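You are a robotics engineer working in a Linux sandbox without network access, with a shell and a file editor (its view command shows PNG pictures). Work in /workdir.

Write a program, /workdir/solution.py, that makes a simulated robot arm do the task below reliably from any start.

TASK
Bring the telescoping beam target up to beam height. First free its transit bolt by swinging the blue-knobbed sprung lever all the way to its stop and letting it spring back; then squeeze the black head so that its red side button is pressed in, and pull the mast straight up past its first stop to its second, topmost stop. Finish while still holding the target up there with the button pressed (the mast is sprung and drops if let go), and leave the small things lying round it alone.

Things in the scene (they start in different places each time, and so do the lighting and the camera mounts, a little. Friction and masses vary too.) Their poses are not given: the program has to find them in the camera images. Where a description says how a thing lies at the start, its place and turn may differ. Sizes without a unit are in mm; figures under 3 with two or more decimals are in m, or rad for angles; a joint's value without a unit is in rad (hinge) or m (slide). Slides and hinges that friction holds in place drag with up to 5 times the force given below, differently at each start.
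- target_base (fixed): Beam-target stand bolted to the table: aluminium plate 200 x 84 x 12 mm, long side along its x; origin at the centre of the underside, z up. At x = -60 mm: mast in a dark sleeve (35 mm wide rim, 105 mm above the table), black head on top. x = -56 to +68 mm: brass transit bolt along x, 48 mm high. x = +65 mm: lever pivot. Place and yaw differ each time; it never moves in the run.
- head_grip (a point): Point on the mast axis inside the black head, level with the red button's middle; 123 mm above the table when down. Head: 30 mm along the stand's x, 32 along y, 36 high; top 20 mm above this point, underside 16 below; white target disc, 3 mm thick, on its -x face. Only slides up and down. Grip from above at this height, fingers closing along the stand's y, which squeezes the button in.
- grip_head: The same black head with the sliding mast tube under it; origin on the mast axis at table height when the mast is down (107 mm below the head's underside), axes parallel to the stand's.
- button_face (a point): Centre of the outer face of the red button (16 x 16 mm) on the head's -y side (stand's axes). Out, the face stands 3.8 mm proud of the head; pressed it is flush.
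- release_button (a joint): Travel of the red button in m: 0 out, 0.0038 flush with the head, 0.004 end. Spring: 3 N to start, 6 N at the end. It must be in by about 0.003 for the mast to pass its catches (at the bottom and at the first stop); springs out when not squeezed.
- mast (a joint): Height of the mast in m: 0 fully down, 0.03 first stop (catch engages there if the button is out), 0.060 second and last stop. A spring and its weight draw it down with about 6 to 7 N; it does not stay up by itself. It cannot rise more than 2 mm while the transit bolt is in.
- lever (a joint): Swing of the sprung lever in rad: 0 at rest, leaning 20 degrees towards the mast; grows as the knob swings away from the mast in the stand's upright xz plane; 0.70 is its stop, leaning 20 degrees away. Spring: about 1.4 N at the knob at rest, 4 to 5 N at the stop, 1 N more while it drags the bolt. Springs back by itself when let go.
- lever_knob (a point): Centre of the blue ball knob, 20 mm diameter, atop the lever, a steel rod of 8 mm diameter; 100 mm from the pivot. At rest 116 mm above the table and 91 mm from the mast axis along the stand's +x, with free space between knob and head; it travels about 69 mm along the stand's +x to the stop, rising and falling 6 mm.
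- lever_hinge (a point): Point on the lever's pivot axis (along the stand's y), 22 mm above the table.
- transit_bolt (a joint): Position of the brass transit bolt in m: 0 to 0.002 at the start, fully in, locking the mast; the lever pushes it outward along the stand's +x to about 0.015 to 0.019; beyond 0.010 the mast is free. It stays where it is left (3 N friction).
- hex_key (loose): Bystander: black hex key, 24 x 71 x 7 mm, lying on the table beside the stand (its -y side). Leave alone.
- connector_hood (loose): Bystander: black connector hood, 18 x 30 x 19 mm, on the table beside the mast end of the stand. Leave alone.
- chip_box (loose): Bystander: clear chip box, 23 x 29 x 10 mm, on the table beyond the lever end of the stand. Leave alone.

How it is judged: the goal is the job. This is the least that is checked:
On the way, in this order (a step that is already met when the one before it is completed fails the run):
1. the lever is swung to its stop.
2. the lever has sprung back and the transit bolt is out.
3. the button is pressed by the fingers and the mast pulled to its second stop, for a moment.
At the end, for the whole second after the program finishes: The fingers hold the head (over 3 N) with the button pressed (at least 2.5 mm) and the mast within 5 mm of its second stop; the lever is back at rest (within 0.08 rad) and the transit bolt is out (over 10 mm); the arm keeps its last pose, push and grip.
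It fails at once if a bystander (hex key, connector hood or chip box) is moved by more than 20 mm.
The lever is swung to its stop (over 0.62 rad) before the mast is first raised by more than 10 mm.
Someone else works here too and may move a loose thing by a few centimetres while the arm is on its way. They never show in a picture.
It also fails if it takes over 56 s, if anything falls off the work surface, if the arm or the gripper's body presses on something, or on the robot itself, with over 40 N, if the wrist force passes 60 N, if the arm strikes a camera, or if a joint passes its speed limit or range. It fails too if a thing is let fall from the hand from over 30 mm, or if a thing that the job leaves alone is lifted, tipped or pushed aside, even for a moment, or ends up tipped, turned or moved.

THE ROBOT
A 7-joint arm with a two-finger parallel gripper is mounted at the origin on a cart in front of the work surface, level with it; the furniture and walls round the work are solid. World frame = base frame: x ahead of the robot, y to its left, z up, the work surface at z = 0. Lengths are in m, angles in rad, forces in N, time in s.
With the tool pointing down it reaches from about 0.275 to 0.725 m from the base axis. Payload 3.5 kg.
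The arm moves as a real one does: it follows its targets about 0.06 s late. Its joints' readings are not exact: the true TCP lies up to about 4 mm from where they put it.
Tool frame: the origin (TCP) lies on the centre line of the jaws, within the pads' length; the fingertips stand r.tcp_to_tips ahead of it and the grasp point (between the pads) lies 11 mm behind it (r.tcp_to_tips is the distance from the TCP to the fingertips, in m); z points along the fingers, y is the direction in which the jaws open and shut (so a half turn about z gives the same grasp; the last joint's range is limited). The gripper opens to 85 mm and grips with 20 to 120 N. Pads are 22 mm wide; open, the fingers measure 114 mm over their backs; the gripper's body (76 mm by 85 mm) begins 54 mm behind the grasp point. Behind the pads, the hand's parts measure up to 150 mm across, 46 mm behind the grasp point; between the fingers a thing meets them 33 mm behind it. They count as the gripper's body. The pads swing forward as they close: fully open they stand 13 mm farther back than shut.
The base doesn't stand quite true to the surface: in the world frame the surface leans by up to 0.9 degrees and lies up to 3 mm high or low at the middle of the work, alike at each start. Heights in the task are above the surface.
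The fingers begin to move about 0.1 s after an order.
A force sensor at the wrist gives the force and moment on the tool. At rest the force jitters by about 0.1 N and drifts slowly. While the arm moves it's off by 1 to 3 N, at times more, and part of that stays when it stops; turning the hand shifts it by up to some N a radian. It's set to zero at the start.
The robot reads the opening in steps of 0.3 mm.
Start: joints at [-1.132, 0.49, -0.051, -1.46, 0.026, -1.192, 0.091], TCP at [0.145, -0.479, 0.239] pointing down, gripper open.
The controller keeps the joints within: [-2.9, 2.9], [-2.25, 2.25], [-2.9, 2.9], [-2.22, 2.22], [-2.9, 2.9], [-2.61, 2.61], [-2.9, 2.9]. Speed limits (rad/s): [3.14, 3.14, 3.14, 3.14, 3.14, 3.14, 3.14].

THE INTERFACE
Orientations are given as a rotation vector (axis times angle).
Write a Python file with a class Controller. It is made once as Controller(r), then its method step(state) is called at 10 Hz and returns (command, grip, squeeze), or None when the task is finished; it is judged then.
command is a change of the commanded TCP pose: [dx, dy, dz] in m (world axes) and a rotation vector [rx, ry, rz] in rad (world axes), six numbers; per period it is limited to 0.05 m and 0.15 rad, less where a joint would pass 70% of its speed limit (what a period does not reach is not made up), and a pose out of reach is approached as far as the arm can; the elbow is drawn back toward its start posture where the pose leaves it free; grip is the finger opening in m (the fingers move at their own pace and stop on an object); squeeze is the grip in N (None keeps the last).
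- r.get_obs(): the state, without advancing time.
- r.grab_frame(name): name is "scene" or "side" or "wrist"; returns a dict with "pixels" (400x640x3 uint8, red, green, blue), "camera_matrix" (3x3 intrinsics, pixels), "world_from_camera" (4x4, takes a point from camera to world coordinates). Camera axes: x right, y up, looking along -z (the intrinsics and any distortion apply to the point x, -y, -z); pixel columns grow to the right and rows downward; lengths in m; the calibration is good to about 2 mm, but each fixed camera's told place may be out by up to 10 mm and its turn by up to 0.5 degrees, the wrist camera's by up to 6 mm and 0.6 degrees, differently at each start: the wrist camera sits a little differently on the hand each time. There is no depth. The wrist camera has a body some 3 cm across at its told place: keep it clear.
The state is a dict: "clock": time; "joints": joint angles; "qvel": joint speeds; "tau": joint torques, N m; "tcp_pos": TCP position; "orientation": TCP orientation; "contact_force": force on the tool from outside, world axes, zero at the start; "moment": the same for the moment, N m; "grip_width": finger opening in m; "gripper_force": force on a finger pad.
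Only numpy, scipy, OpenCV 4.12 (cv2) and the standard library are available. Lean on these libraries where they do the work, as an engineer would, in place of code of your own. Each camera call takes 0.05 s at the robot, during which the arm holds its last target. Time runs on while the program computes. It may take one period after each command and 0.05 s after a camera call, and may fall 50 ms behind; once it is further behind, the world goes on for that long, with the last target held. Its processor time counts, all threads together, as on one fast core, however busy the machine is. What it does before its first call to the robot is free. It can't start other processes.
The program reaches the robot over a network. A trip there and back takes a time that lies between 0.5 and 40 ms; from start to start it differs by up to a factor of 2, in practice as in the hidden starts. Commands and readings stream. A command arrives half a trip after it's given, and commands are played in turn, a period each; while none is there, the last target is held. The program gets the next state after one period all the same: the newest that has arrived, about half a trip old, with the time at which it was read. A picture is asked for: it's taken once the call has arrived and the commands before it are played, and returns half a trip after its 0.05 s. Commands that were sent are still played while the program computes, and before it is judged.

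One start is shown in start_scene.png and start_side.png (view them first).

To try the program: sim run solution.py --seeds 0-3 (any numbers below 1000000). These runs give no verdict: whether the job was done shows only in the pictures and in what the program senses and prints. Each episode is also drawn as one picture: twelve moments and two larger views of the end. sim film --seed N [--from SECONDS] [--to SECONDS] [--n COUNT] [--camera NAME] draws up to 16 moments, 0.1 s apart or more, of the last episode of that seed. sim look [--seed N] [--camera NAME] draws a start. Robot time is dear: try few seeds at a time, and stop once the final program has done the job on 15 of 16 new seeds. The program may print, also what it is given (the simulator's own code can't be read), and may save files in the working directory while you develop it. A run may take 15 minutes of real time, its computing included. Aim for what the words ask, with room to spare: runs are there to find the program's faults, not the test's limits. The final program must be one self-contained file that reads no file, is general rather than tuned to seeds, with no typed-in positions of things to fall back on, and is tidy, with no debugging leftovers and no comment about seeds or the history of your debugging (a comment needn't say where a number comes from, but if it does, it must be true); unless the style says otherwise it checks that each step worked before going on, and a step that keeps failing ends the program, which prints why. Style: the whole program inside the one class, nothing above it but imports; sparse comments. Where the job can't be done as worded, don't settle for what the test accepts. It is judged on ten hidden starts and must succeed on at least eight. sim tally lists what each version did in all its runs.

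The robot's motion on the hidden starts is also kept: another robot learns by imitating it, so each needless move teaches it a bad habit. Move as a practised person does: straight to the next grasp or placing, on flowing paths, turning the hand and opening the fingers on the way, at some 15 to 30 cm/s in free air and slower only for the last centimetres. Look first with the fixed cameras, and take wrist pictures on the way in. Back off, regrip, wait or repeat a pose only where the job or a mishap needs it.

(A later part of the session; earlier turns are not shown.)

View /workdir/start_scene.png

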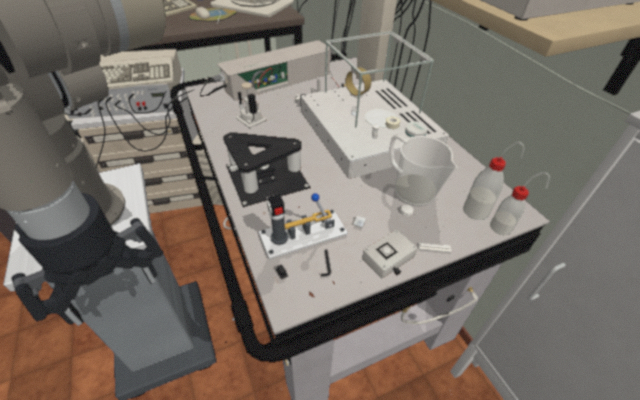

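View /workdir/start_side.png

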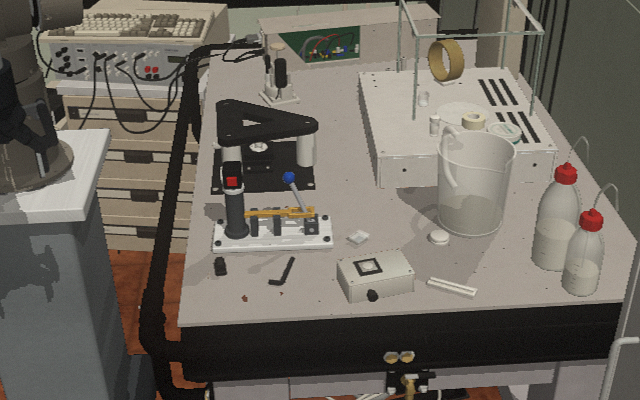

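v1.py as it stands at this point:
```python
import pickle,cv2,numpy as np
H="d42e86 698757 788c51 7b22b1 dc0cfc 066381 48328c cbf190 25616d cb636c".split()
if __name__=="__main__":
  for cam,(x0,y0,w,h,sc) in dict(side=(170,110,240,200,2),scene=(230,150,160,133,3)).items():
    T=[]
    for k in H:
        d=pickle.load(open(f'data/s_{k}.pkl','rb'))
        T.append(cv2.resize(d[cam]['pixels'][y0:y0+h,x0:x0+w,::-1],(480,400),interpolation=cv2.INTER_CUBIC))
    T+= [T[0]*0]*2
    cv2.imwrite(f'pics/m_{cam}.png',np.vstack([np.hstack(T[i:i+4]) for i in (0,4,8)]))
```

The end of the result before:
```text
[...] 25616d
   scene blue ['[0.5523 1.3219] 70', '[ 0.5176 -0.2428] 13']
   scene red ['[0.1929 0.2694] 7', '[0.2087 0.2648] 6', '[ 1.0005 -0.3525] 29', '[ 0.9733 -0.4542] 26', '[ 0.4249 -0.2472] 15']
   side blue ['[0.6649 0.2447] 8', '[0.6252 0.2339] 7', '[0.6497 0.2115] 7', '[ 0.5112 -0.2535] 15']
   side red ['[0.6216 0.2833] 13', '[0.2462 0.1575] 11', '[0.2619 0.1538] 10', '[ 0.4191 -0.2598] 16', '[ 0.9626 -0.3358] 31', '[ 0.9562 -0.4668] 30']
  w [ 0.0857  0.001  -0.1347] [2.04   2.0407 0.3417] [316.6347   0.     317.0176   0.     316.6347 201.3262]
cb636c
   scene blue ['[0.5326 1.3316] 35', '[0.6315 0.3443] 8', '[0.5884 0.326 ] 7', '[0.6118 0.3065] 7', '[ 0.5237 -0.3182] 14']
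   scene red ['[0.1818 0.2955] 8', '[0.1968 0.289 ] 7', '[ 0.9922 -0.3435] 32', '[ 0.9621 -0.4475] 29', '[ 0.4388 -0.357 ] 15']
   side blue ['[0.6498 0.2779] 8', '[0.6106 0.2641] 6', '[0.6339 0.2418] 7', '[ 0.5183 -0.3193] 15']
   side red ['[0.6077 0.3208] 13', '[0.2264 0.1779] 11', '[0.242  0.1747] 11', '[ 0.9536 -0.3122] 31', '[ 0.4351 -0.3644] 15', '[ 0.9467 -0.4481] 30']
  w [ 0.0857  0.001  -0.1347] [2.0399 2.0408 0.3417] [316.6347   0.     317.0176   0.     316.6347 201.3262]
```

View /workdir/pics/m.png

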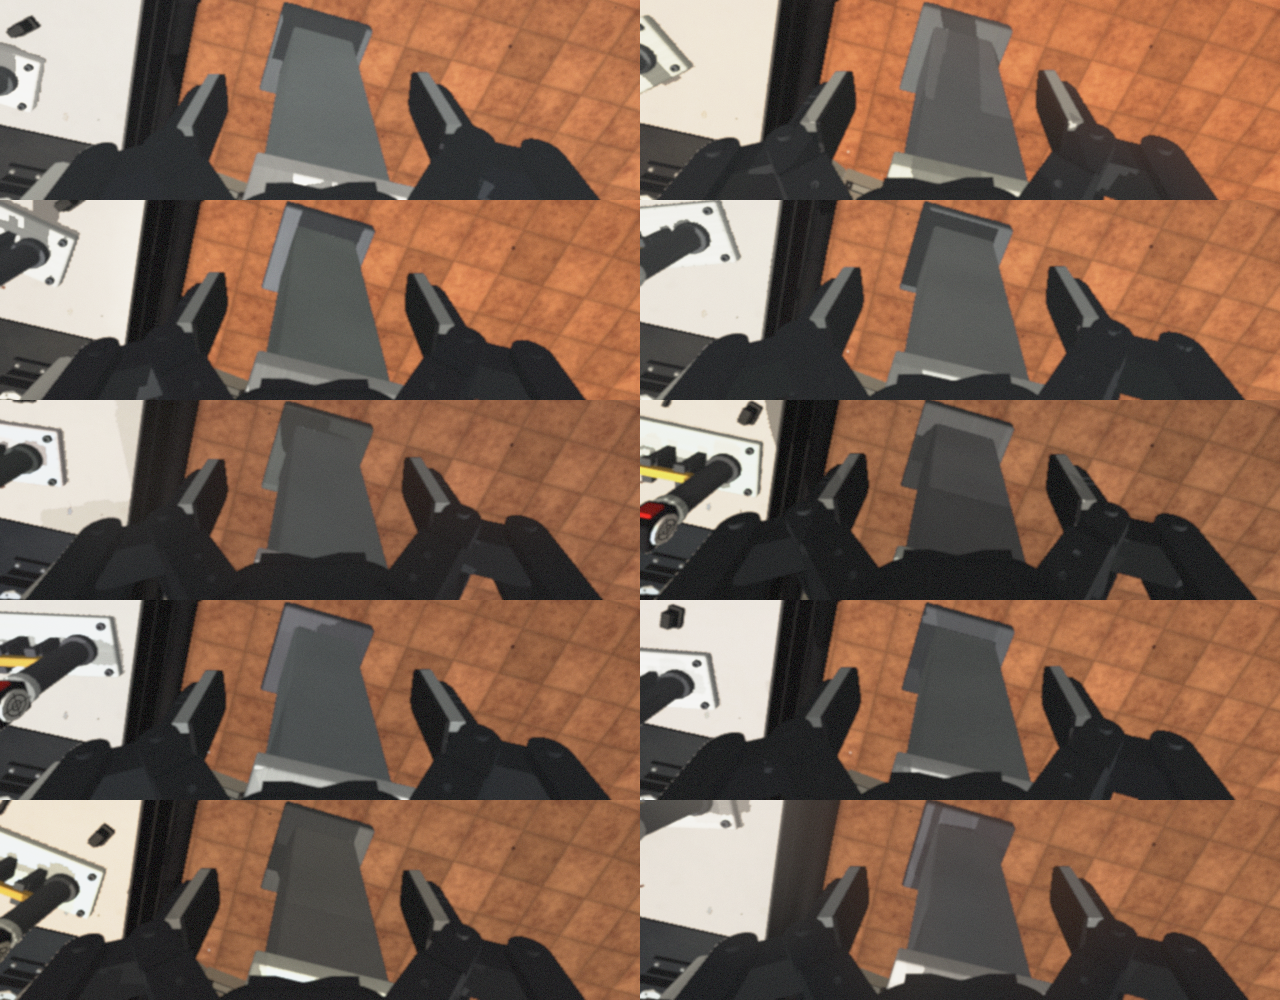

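```bash
cd /workdir; cat > probe2.py <<'E'
import numpy as np, pickle, cv2, hashlib
from scipy.spatial.transform import Rotation as Ro
def blobs(f,kind):
    p=f['pixels'].astype(np.float32); R,G,B=p[...,0],p[...,1],p[...,2]
    if kind=='blue': m=(B-np.maximum(R,G)>25)&(B>1.6*R)
    else: m=(R-np.maximum(G,B)>30)&(R>2*G)&(G<B+0.15*R)
    n,l,s,c=cv2.connectedComponentsWithStats(m.astype(np.uint8))
    return [(c[i],s[i,4]) for i in range(1,n) if s[i,4]>=8]
def hit(f,uv,z):
    K=f['camera_matrix'];T=f['world_from_camera']
    d=T[:3,:3]@np.array([(uv[0]-K[0,2])/K[0,0],-(uv[1]-K[1,2])/K[1,1],-1]);return T[:3,3]+d*(z-T[2,3])/d[2]
class Controller:
    def __init__(s, r):
        s.r=r; s.g=s.run()
    def step(s, st):
        s.st=st
        return next(s.g,None)
    def run(s):
        log=[]
        F={n:s.r.grab_frame(n) for n in ("scene","side","wrist")}
        h=hashlib.md5(F['side']['pixels'].tobytes()).hexdigest()[:6]; print(h)
        F['st']=s.st
        ks=[];bs=[]
        for n in("scene","side"):
            f=F[n]
            _,k,b=min(((abs(np.linalg.norm(k-b)-.093)-a*1e-4,k,b) for uv,a in blobs(f,'blue') for k in [hit(f,uv,.116)] if k[1]<.1 for u2,_ in blobs(f,'red') for b in [hit(f,u2,.123)]),key=lambda t:t[0])
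            ks.append(k);bs.append(b)
        k=np.mean(ks,0);b=np.mean(bs,0)
        yaw=np.arctan2(*(k-b)[1::-1])-np.arctan2(.019,.091);print(k,np.degrees(yaw))
        ex=np.array([np.cos(yaw),np.sin(yaw),0])
        p=s.st['tcp_pos'].copy();R=Ro.from_rotvec(s.st['orientation'])
        Rg=Ro.from_euler('z',yaw)*Ro.from_euler('x',np.pi)
        def go(goal,Rg,n,grip,snap):
            nonlocal p,R
            p0=p;R0=R;w=(Rg*R0.inv()).as_rotvec()
            for i in range(1,n+1):
                u=i/n;u=u*u*(3-2*u)
                q=p0+(goal-p0)*u;Q=Ro.from_rotvec(w*u)*R0
                yield np.r_[q-p,(Q*R.inv()).as_rotvec()],grip,40
                p,R=q,Q
                if i in snap:
                    f=s.r.grab_frame('wrist');log.append((f,s.r.get_obs(),p.copy()))
        g=k-.036*ex;g[2]=.2
        yield from go(g,Rg,22,0.0,(8,11,14,16,18,20,22))
        g2=g.copy();g2[2]=.165
        yield from go(g2,Rg,6,0.0,(3,6))
        yield from go(g2,Rg,3,0.0,(3,))
        F['log']=log
        pickle.dump(F,open(f'data/h_{h}.pkl','wb'))
        print(s.st['joints'],s.st['tcp_pos']-g2,s.st['contact_force'],s.st['grip_width'],[round(l[1]['clock'],2) for l in log])
E
sim run probe2.py --seeds 1-2
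python3 - <<'E'
import pickle,cv2,numpy as np
T=[]
for k in "698757 788c51".split():
    d=pickle.load(open(f'data/h_{k}.pkl','rb'))
    T+=[d['log'][i][0]['pixels'][...,::-1] for i in (0,1,2,3,6,9)]
cv2.imwrite('pics/m.png',np.vstack([np.hstack(T[i:i+3]) for i in range(0,12,3)]))
E
```

View /workdir/pics/m.png

```text
seed 1: ran (5.2 s)
  peaks (forces smoothed over 0.04 s; joint_speed as a share of its limit): {'wrist_N': 6.56, 'joint_speed': 0.19}
  printed:
    698757
    [ 0.56785268 -0.19995531  0.116     ] 41.25172157532233
    [-0.45655729  0.65164349  0.26755249 -1.38469977 -0.17953627 -1.12656229
     -0.88302808] [-0.00128173 -0.0004553   0.00045681] [-0.18188601  2.21457843 -0.22084765] 0.0 [1.04, 1.41, 1.77, 2.04, 2.31, 2.57, 2.83, 3.18, 3.54, 3.9]
seed 2: ran (5.2 s)
  peaks (forces smoothed over 0.04 s; joint_speed as a share of its limit): {'wrist_N': 5.75, 'joint_speed': 0.16}
  printed:
    788c51
    [ 0.55415026 -0.27817745  0.116     ] -12.080440773896104
    [-0.48737118  0.67711018  0.17646198 -1.34116136 -0.12391374 -1.13278173
     -0.08439539] [-0.00140748 -0.0003712   0.0004715 ] [-0.24288768  0.33596714  0.39351226] 0.0 [1.04, 1.4, 1.76, 2.02, 2.27, 2.53, 2.8, 3.17, 3.53, 3.9]
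seed 1 drawn, picture: /workdir/pics/film_12_1.png
seed 2 drawn, picture: /workdir/pics/film_12_2.png
2 run
```

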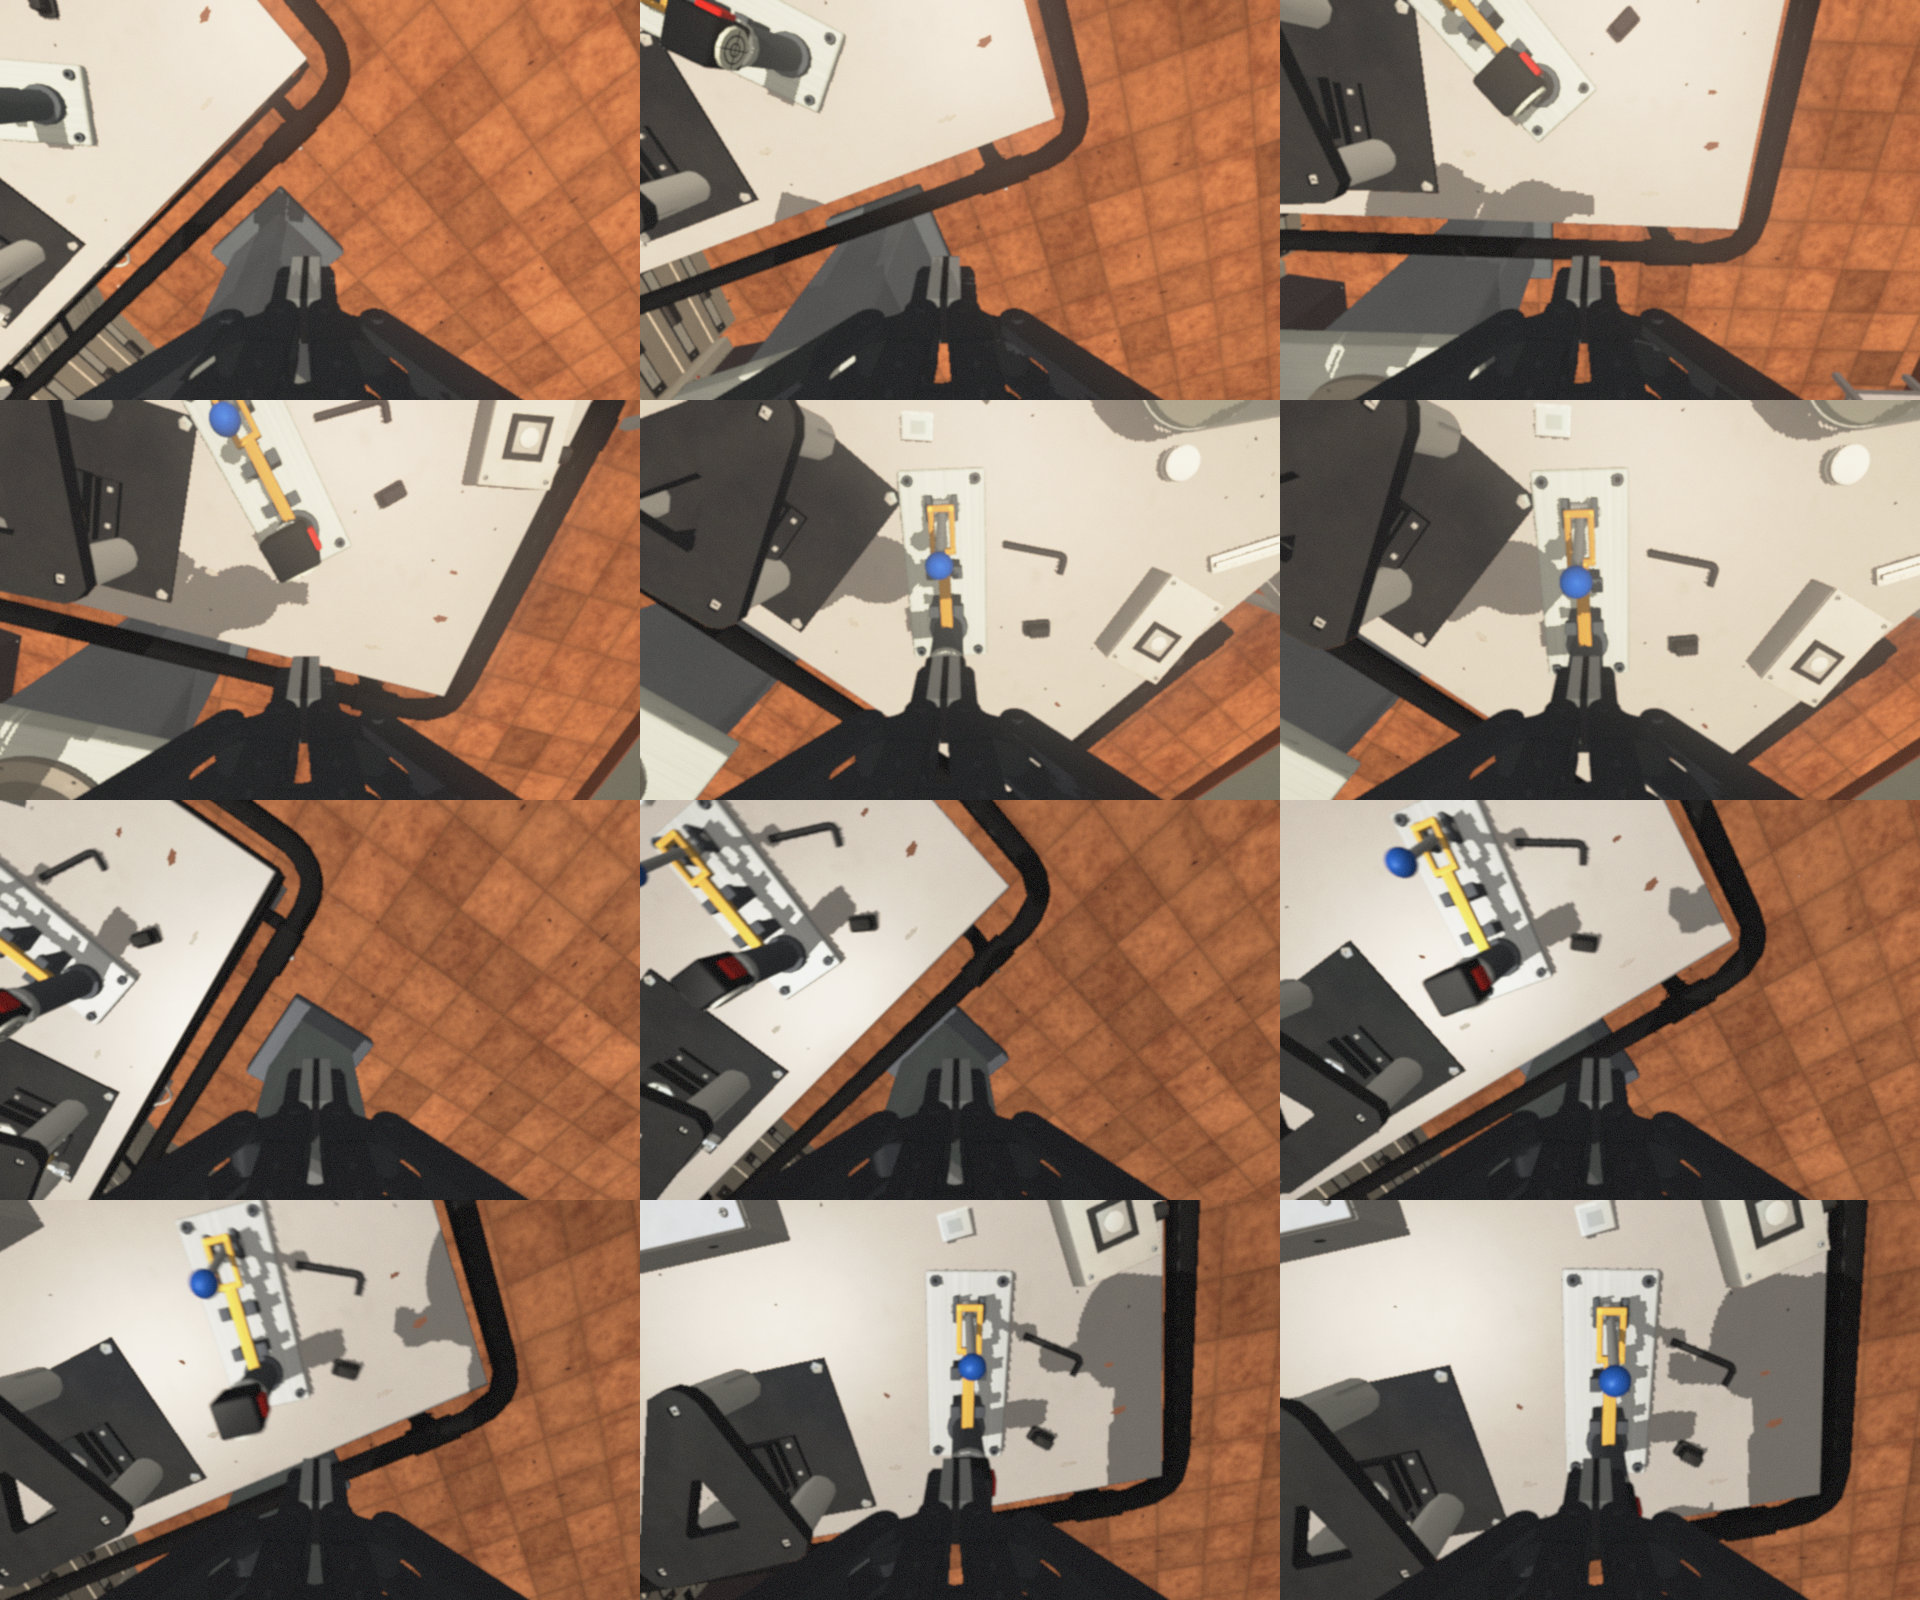

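```bash
cd /workdir; cat > v2.py <<'E'
import pickle,cv2,numpy as np
from v1 import H
from scipy.spatial.transform import Rotation as Ro
def proj(f,P):
    K=f['camera_matrix'];T=f['world_from_camera'];q=(P-T[:3,3])@T[:3,:3]
    return np.stack([K[0,2]+K[0,0]*q[:,0]/-q[:,2],K[1,2]+K[1,1]*q[:,1]/q[:,2]],1)
T=[]
def draw(f,st,w,tip):
    R=Ro.from_rotvec(st['orientation']).as_matrix()
    im=cv2.resize((255*(f['pixels'][235:355,150:470,::-1]/255)**.6).astype(np.uint8),None,fx=3,fy=3,interpolation=cv2.INTER_CUBIC)
    for s in(-1,1):
        P=np.array([[-.011,s*w,tip],[.011,s*w,tip],[.011,s*(w+.007),tip],[.011,s*(w+.007),tip-.0375],[.011,s*w,tip-.0375],[.011,s*w,tip]])
        uv=(proj(f,P@R.T+st['tcp_pos'])-[150,235]+.5)*3-.5
        cv2.polylines(im,[uv.round().astype(np.int32)],False,(0,255,0),1)
    T.append(im)
for k in H[:8]:
    d=pickle.load(open(f'data/s_{k}.pkl','rb'));draw(d['wrist'],d['st'],.0427,-.005)
for k in H[1:3]:
    d=pickle.load(open(f'data/h_{k}.pkl','rb'));draw(d['log'][-1][0],d['log'][-1][1],0,.008)
cv2.imwrite('pics/m.png',np.vstack([np.hstack(T[i:i+2]) for i in range(0,10,2)]))
E
python3 v2.py
```

View /workdir/pics/m.png

View /workdir/pics/film_12_1.png

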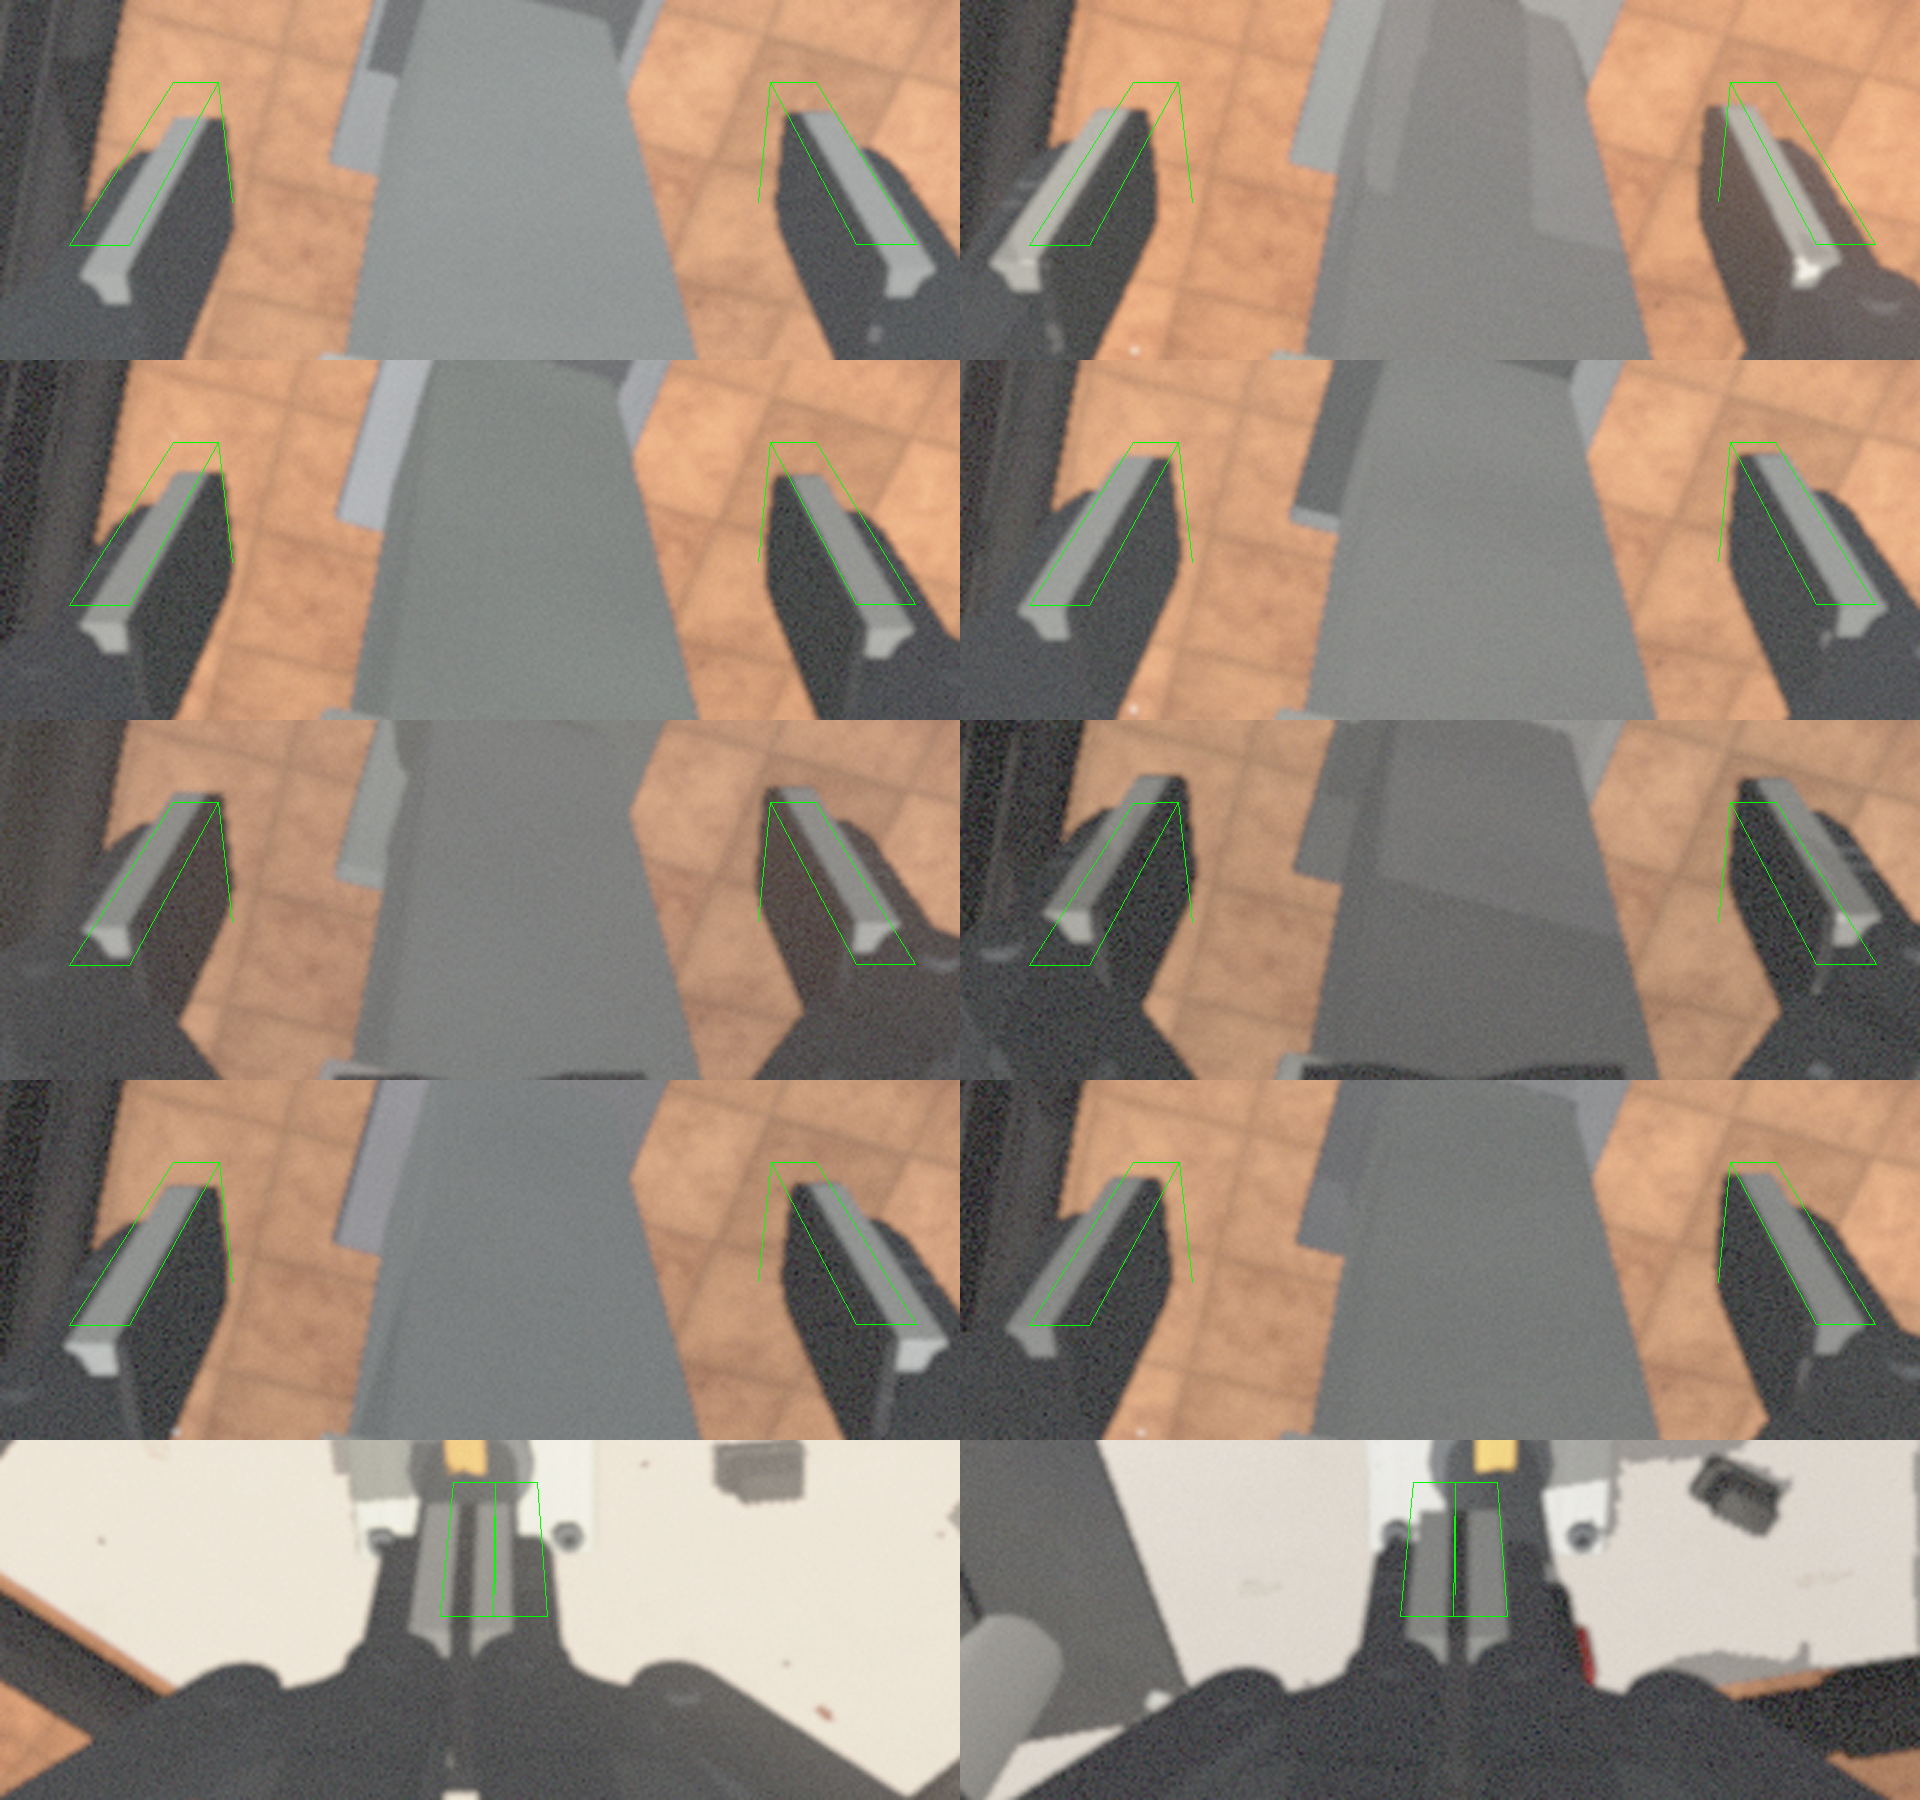

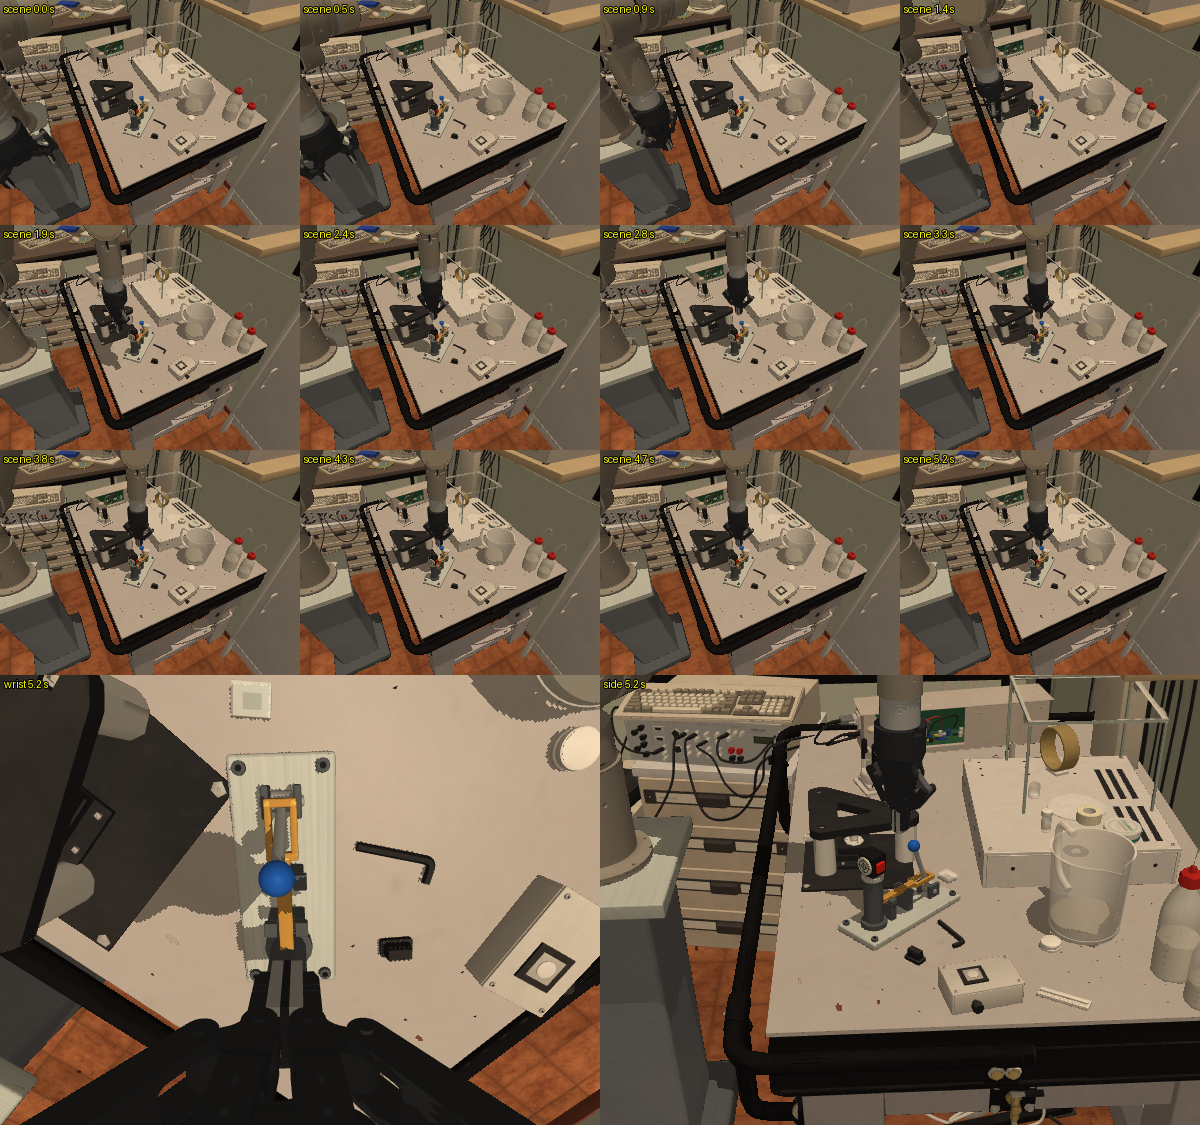

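```bash
cd /workdir; cat > c2.py <<'E'
import pickle,cv2,numpy as np,time
from v1 import H
from scipy.spatial.transform import Rotation as Ro
np.set_printoptions(precision=1,suppress=True,linewidth=150)
def proj(f,P):
    K=f['camera_matrix'];T=f['world_from_camera'];q=(P-T[:3,3])@T[:3,:3]
    return np.stack([K[0,2]+K[0,0]*q[...,0]/-q[...,2],K[1,2]+K[1,1]*q[...,1]/q[...,2]],-1)
def calib(f,st):
    w=st['grip_width']/2;tip=-.005
    E=[((11,0,0),(11,7,0)),((11,0,0),(-11,0,0)),((-11,0,0),(-11,0,-25)),((11,1.7,0),(11,1.7,-35)),((11,7,0),(11,7,-35))]
    E=np.array(E)*1e-3+[0,w,tip];E=np.concatenate([E,E*[1,-1,1]])
    R=Ro.from_rotvec(st['orientation']);E=E@R.as_matrix().T+st['tcp_pos']
    t=np.linspace(.15,.85,6)[:,None,None]
    P=(E[:,0]*(1-t)+E[:,1]*t).reshape(-1,3)
    d=proj(f,E[:,1])-proj(f,E[:,0]);n=np.tile(d[:,::-1]*[1,-1]/np.linalg.norm(d,axis=1)[:,None],(6,1))
    im=cv2.GaussianBlur(np.sqrt(f['pixels'].astype(np.float32)),(0,0),.8)
    best=np.zeros(3)
    for step,m in((.001,8),(.00025,4)):
        g=np.arange(-m,m+1)*step;S=best+np.stack(np.meshgrid(g,g,g),-1).reshape(-1,3)
        uv=proj(f,P-S[:,None])
        a,b=(cv2.remap(im,(uv+s*n).astype(np.float32),None,cv2.INTER_LINEAR) for s in(-1,1))
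        sc=np.sqrt(np.linalg.norm(a-b,axis=2)).mean(1);best=S[sc.argmax()]
    return best,sc.max(),proj(f,E-best)
def ray(f,uv):
    K=f['camera_matrix'];T=f['world_from_camera'];uv=np.atleast_2d(uv)
    return np.c_[(uv[:,0]-K[0,2])/K[0,0],-(uv[:,1]-K[1,2])/K[1,1],-np.ones(len(uv))]@T[:3,:3].T
if __name__=="__main__":
  T=[]
  for k in H:
    d=pickle.load(open(f'data/s_{k}.pkl','rb'));f=d['wrist'];t=time.time();b,sc,E=calib(f,d['st']);
    print(k,b@f['world_from_camera'][:3,:3]*1000,sc,time.time()-t)
    im=cv2.resize((255*(f['pixels'][235:355,150:470,::-1]/255)**.6).astype(np.uint8),None,fx=3,fy=3,interpolation=cv2.INTER_CUBIC)
    cv2.polylines(im,list(((E-[150,235]+.5)*3-.5).round().astype(np.int32)),False,(0,255,0),1);T.append(im)
  cv2.imwrite('pics/m.png',np.vstack([np.hstack(T[i:i+2]) for i in range(0,10,2)]))
  for k in H[1:3]:
    d=pickle.load(open(f'data/h_{k}.pkl','rb'));b,_,_=calib(d['wrist'],d['st']);b=b@d['wrist']['world_from_camera'][:3,:3]
    for f,st,p in d['log']:
        Tm=f['world_from_camera'];c=Tm[:3,3]+Tm[:3,:3]@b
        px=f['pixels'].astype(np.float32);R,G,B=px[...,0],px[...,1],px[...,2]
        m=(B-np.maximum(R,G)>15)&(B>1.3*R)
        n,l,s,cc=cv2.connectedComponentsWithStats(m.astype(np.uint8))
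        if n<2: continue
        i=1+s[1:,4].argmax();v,u=np.nonzero(l==i);D=ray(f,np.c_[u,v]);nn=np.linalg.norm(D,axis=1);om=(1/nn**3).sum()/316.63**2
        dd=(D/nn[:,None]**4).sum(0);dd/=np.linalg.norm(dd);rng=.01/np.sqrt(om/np.pi)
        m=(R-B>50)&(G-B>35)&(G>.68*R)&(R>1.45*B)
        v,u=np.nonzero(m);D=ray(f,np.c_[u,v]);P=c+D*((.052-c[2])/D[:,2:]);kn=c+dd*(.116-c[2])/dd[2]
        P=P[np.linalg.norm((P-kn)[:,:2],axis=1)<.1,:2]
        e=np.linalg.eigh(np.cov(P.T))[1][:,1] if len(P)>10 else [1,0]
        Rt=Ro.from_rotvec(st['orientation']).as_matrix()
        print(kn*1000,(c+dd*rng)*1000,len(P),'yaw %.2f'%np.degrees(np.arctan(e[1]/e[0])),'cam-state',Rt.T@(Tm[:3,3]-st['tcp_pos'])*1000, 'lag',(p-st['tcp_pos'])*1000)
E
python3 c2.py
```

View /workdir/pics/m.png

```text
d42e86 [-1.7  3.7 -4.3] 1.8221284 0.258805513381958
698757 [ 4.4  2.8 -3.5] 1.8686643 0.04448437690734863
788c51 [-0.4  4.4 -1.1] 1.908713 0.044139862060546875
7b22b1 [ 0.1  0.4 -5.2] 1.8678666 0.04265022277832031
dc0cfc [ 0.  -2.1  1.4] 1.682448 0.0408015251159668
066381 [-1.  -4.6 -1.9] 1.8224685 0.09458446502685547
48328c [-1.6  1.6 -7.1] 1.8374522 0.040184974670410156
cbf190 [ 1.8  0.8 -4.8] 1.8720235 0.04295158386230469
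25616d [ 2.5  1.8 -3.6] 1.786432 0.04061627388000488
cb636c [-2.1  0.4 -4.1] 1.665226 0.03975081443786621
[ 561.9 -195.7  116. ] [ 563.9 -190.5   98.3] 1666 yaw 40.09 cam-state [  69.3   10.  -136. ] lag [ 3.   1.9 -0.8]
[ 562.3 -195.   116. ] [ 561.6 -193.    97.9] 1680 yaw 42.27 cam-state [  72.2    5.7 -135.6] lag [ 3.4  2.5 -0.6]
[ 562.5 -194.8  116. ] [ 560.3 -195.2  100.6] 1324 yaw 42.76 cam-state [  78.1    2.7 -135. ] lag [ 4.2  3.3 -0.7]
[ 562.6 -194.7  116. ] [ 560.3 -195.9  104.9] 1217 yaw 42.87 cam-state [  83.3    1.2 -134.5] lag [ 1.   0.6 -0.5]
[ 562.8 -194.7  116. ] [ 560.5 -195.8  105.9] 1293 yaw 43.03 cam-state [  85.6    1.5 -139.7] lag [ 0.9  1.  -1.5]
[ 563.  -194.5  116. ] [ 560.9 -195.7  107.3] 1501 yaw 42.89 cam-state [  85.6    1.1 -135.9] lag [2.3 0.1 0.8]
[ 563.1 -194.5  116. ] [ 560.8 -195.7  107. ] 1484 yaw 42.90 cam-state [  85.6    1.  -134.8] lag [ 1.2  0.4 -0.3]
[ 542.2 -299.2  116. ] [ 875.2    0.  -370. ] 2036 yaw -13.23 cam-state [  81.7   17.8 -136.6] lag [ 4.6  0.8 -1.4]
[ 552.2 -292.1  116. ] [ 561.2 -281.9   92.1] 1985 yaw -13.21 cam-state [  78.9   15.6 -136. ] lag [ 4.4  2.5 -1. ]
[ 553.5 -291.   116. ] [ 558.4 -282.5   86.6] 1847 yaw -13.59 cam-state [  77.    15.7 -136.1] lag [ 2.1  1.2 -0.7]
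[ 553.9 -290.3  116. ] [ 553.3 -286.6   92.5] 1648 yaw -13.18 cam-state [  78.    12.  -135.5] lag [ 1.4  0.4 -0.4]
[ 553.7 -290.5  116. ] [ 551.5 -289.7  102.1] 1411 yaw -12.87 cam-state [  80.4    7.7 -135.1] lag [ 1.2  0.2 -0.3]
[ 553.8 -290.2  116. ] [ 551.9 -290.2  107.8] 1338 yaw -12.95 cam-state [  84.1    2.7 -134.5] lag [ 0.  -0.6 -0.3]
[ 553.8 -290.3  116. ] [ 551.7 -290.3  107.6] 1403 yaw -13.00 cam-state [  86.2    1.4 -140.7] lag [ 1.5  0.4 -0.3]
[ 554.  -290.2  116. ] [ 552.  -290.2  108.9] 1648 yaw -13.01 cam-state [  85.5    1.  -135.7] lag [ 2.  -0.   0.8]
[ 554.  -290.2  116. ] [ 552.  -290.2  108.7] 1636 yaw -12.94 cam-state [  85.5    1.  -134.7] lag [ 1.2  0.4 -0.4]
```

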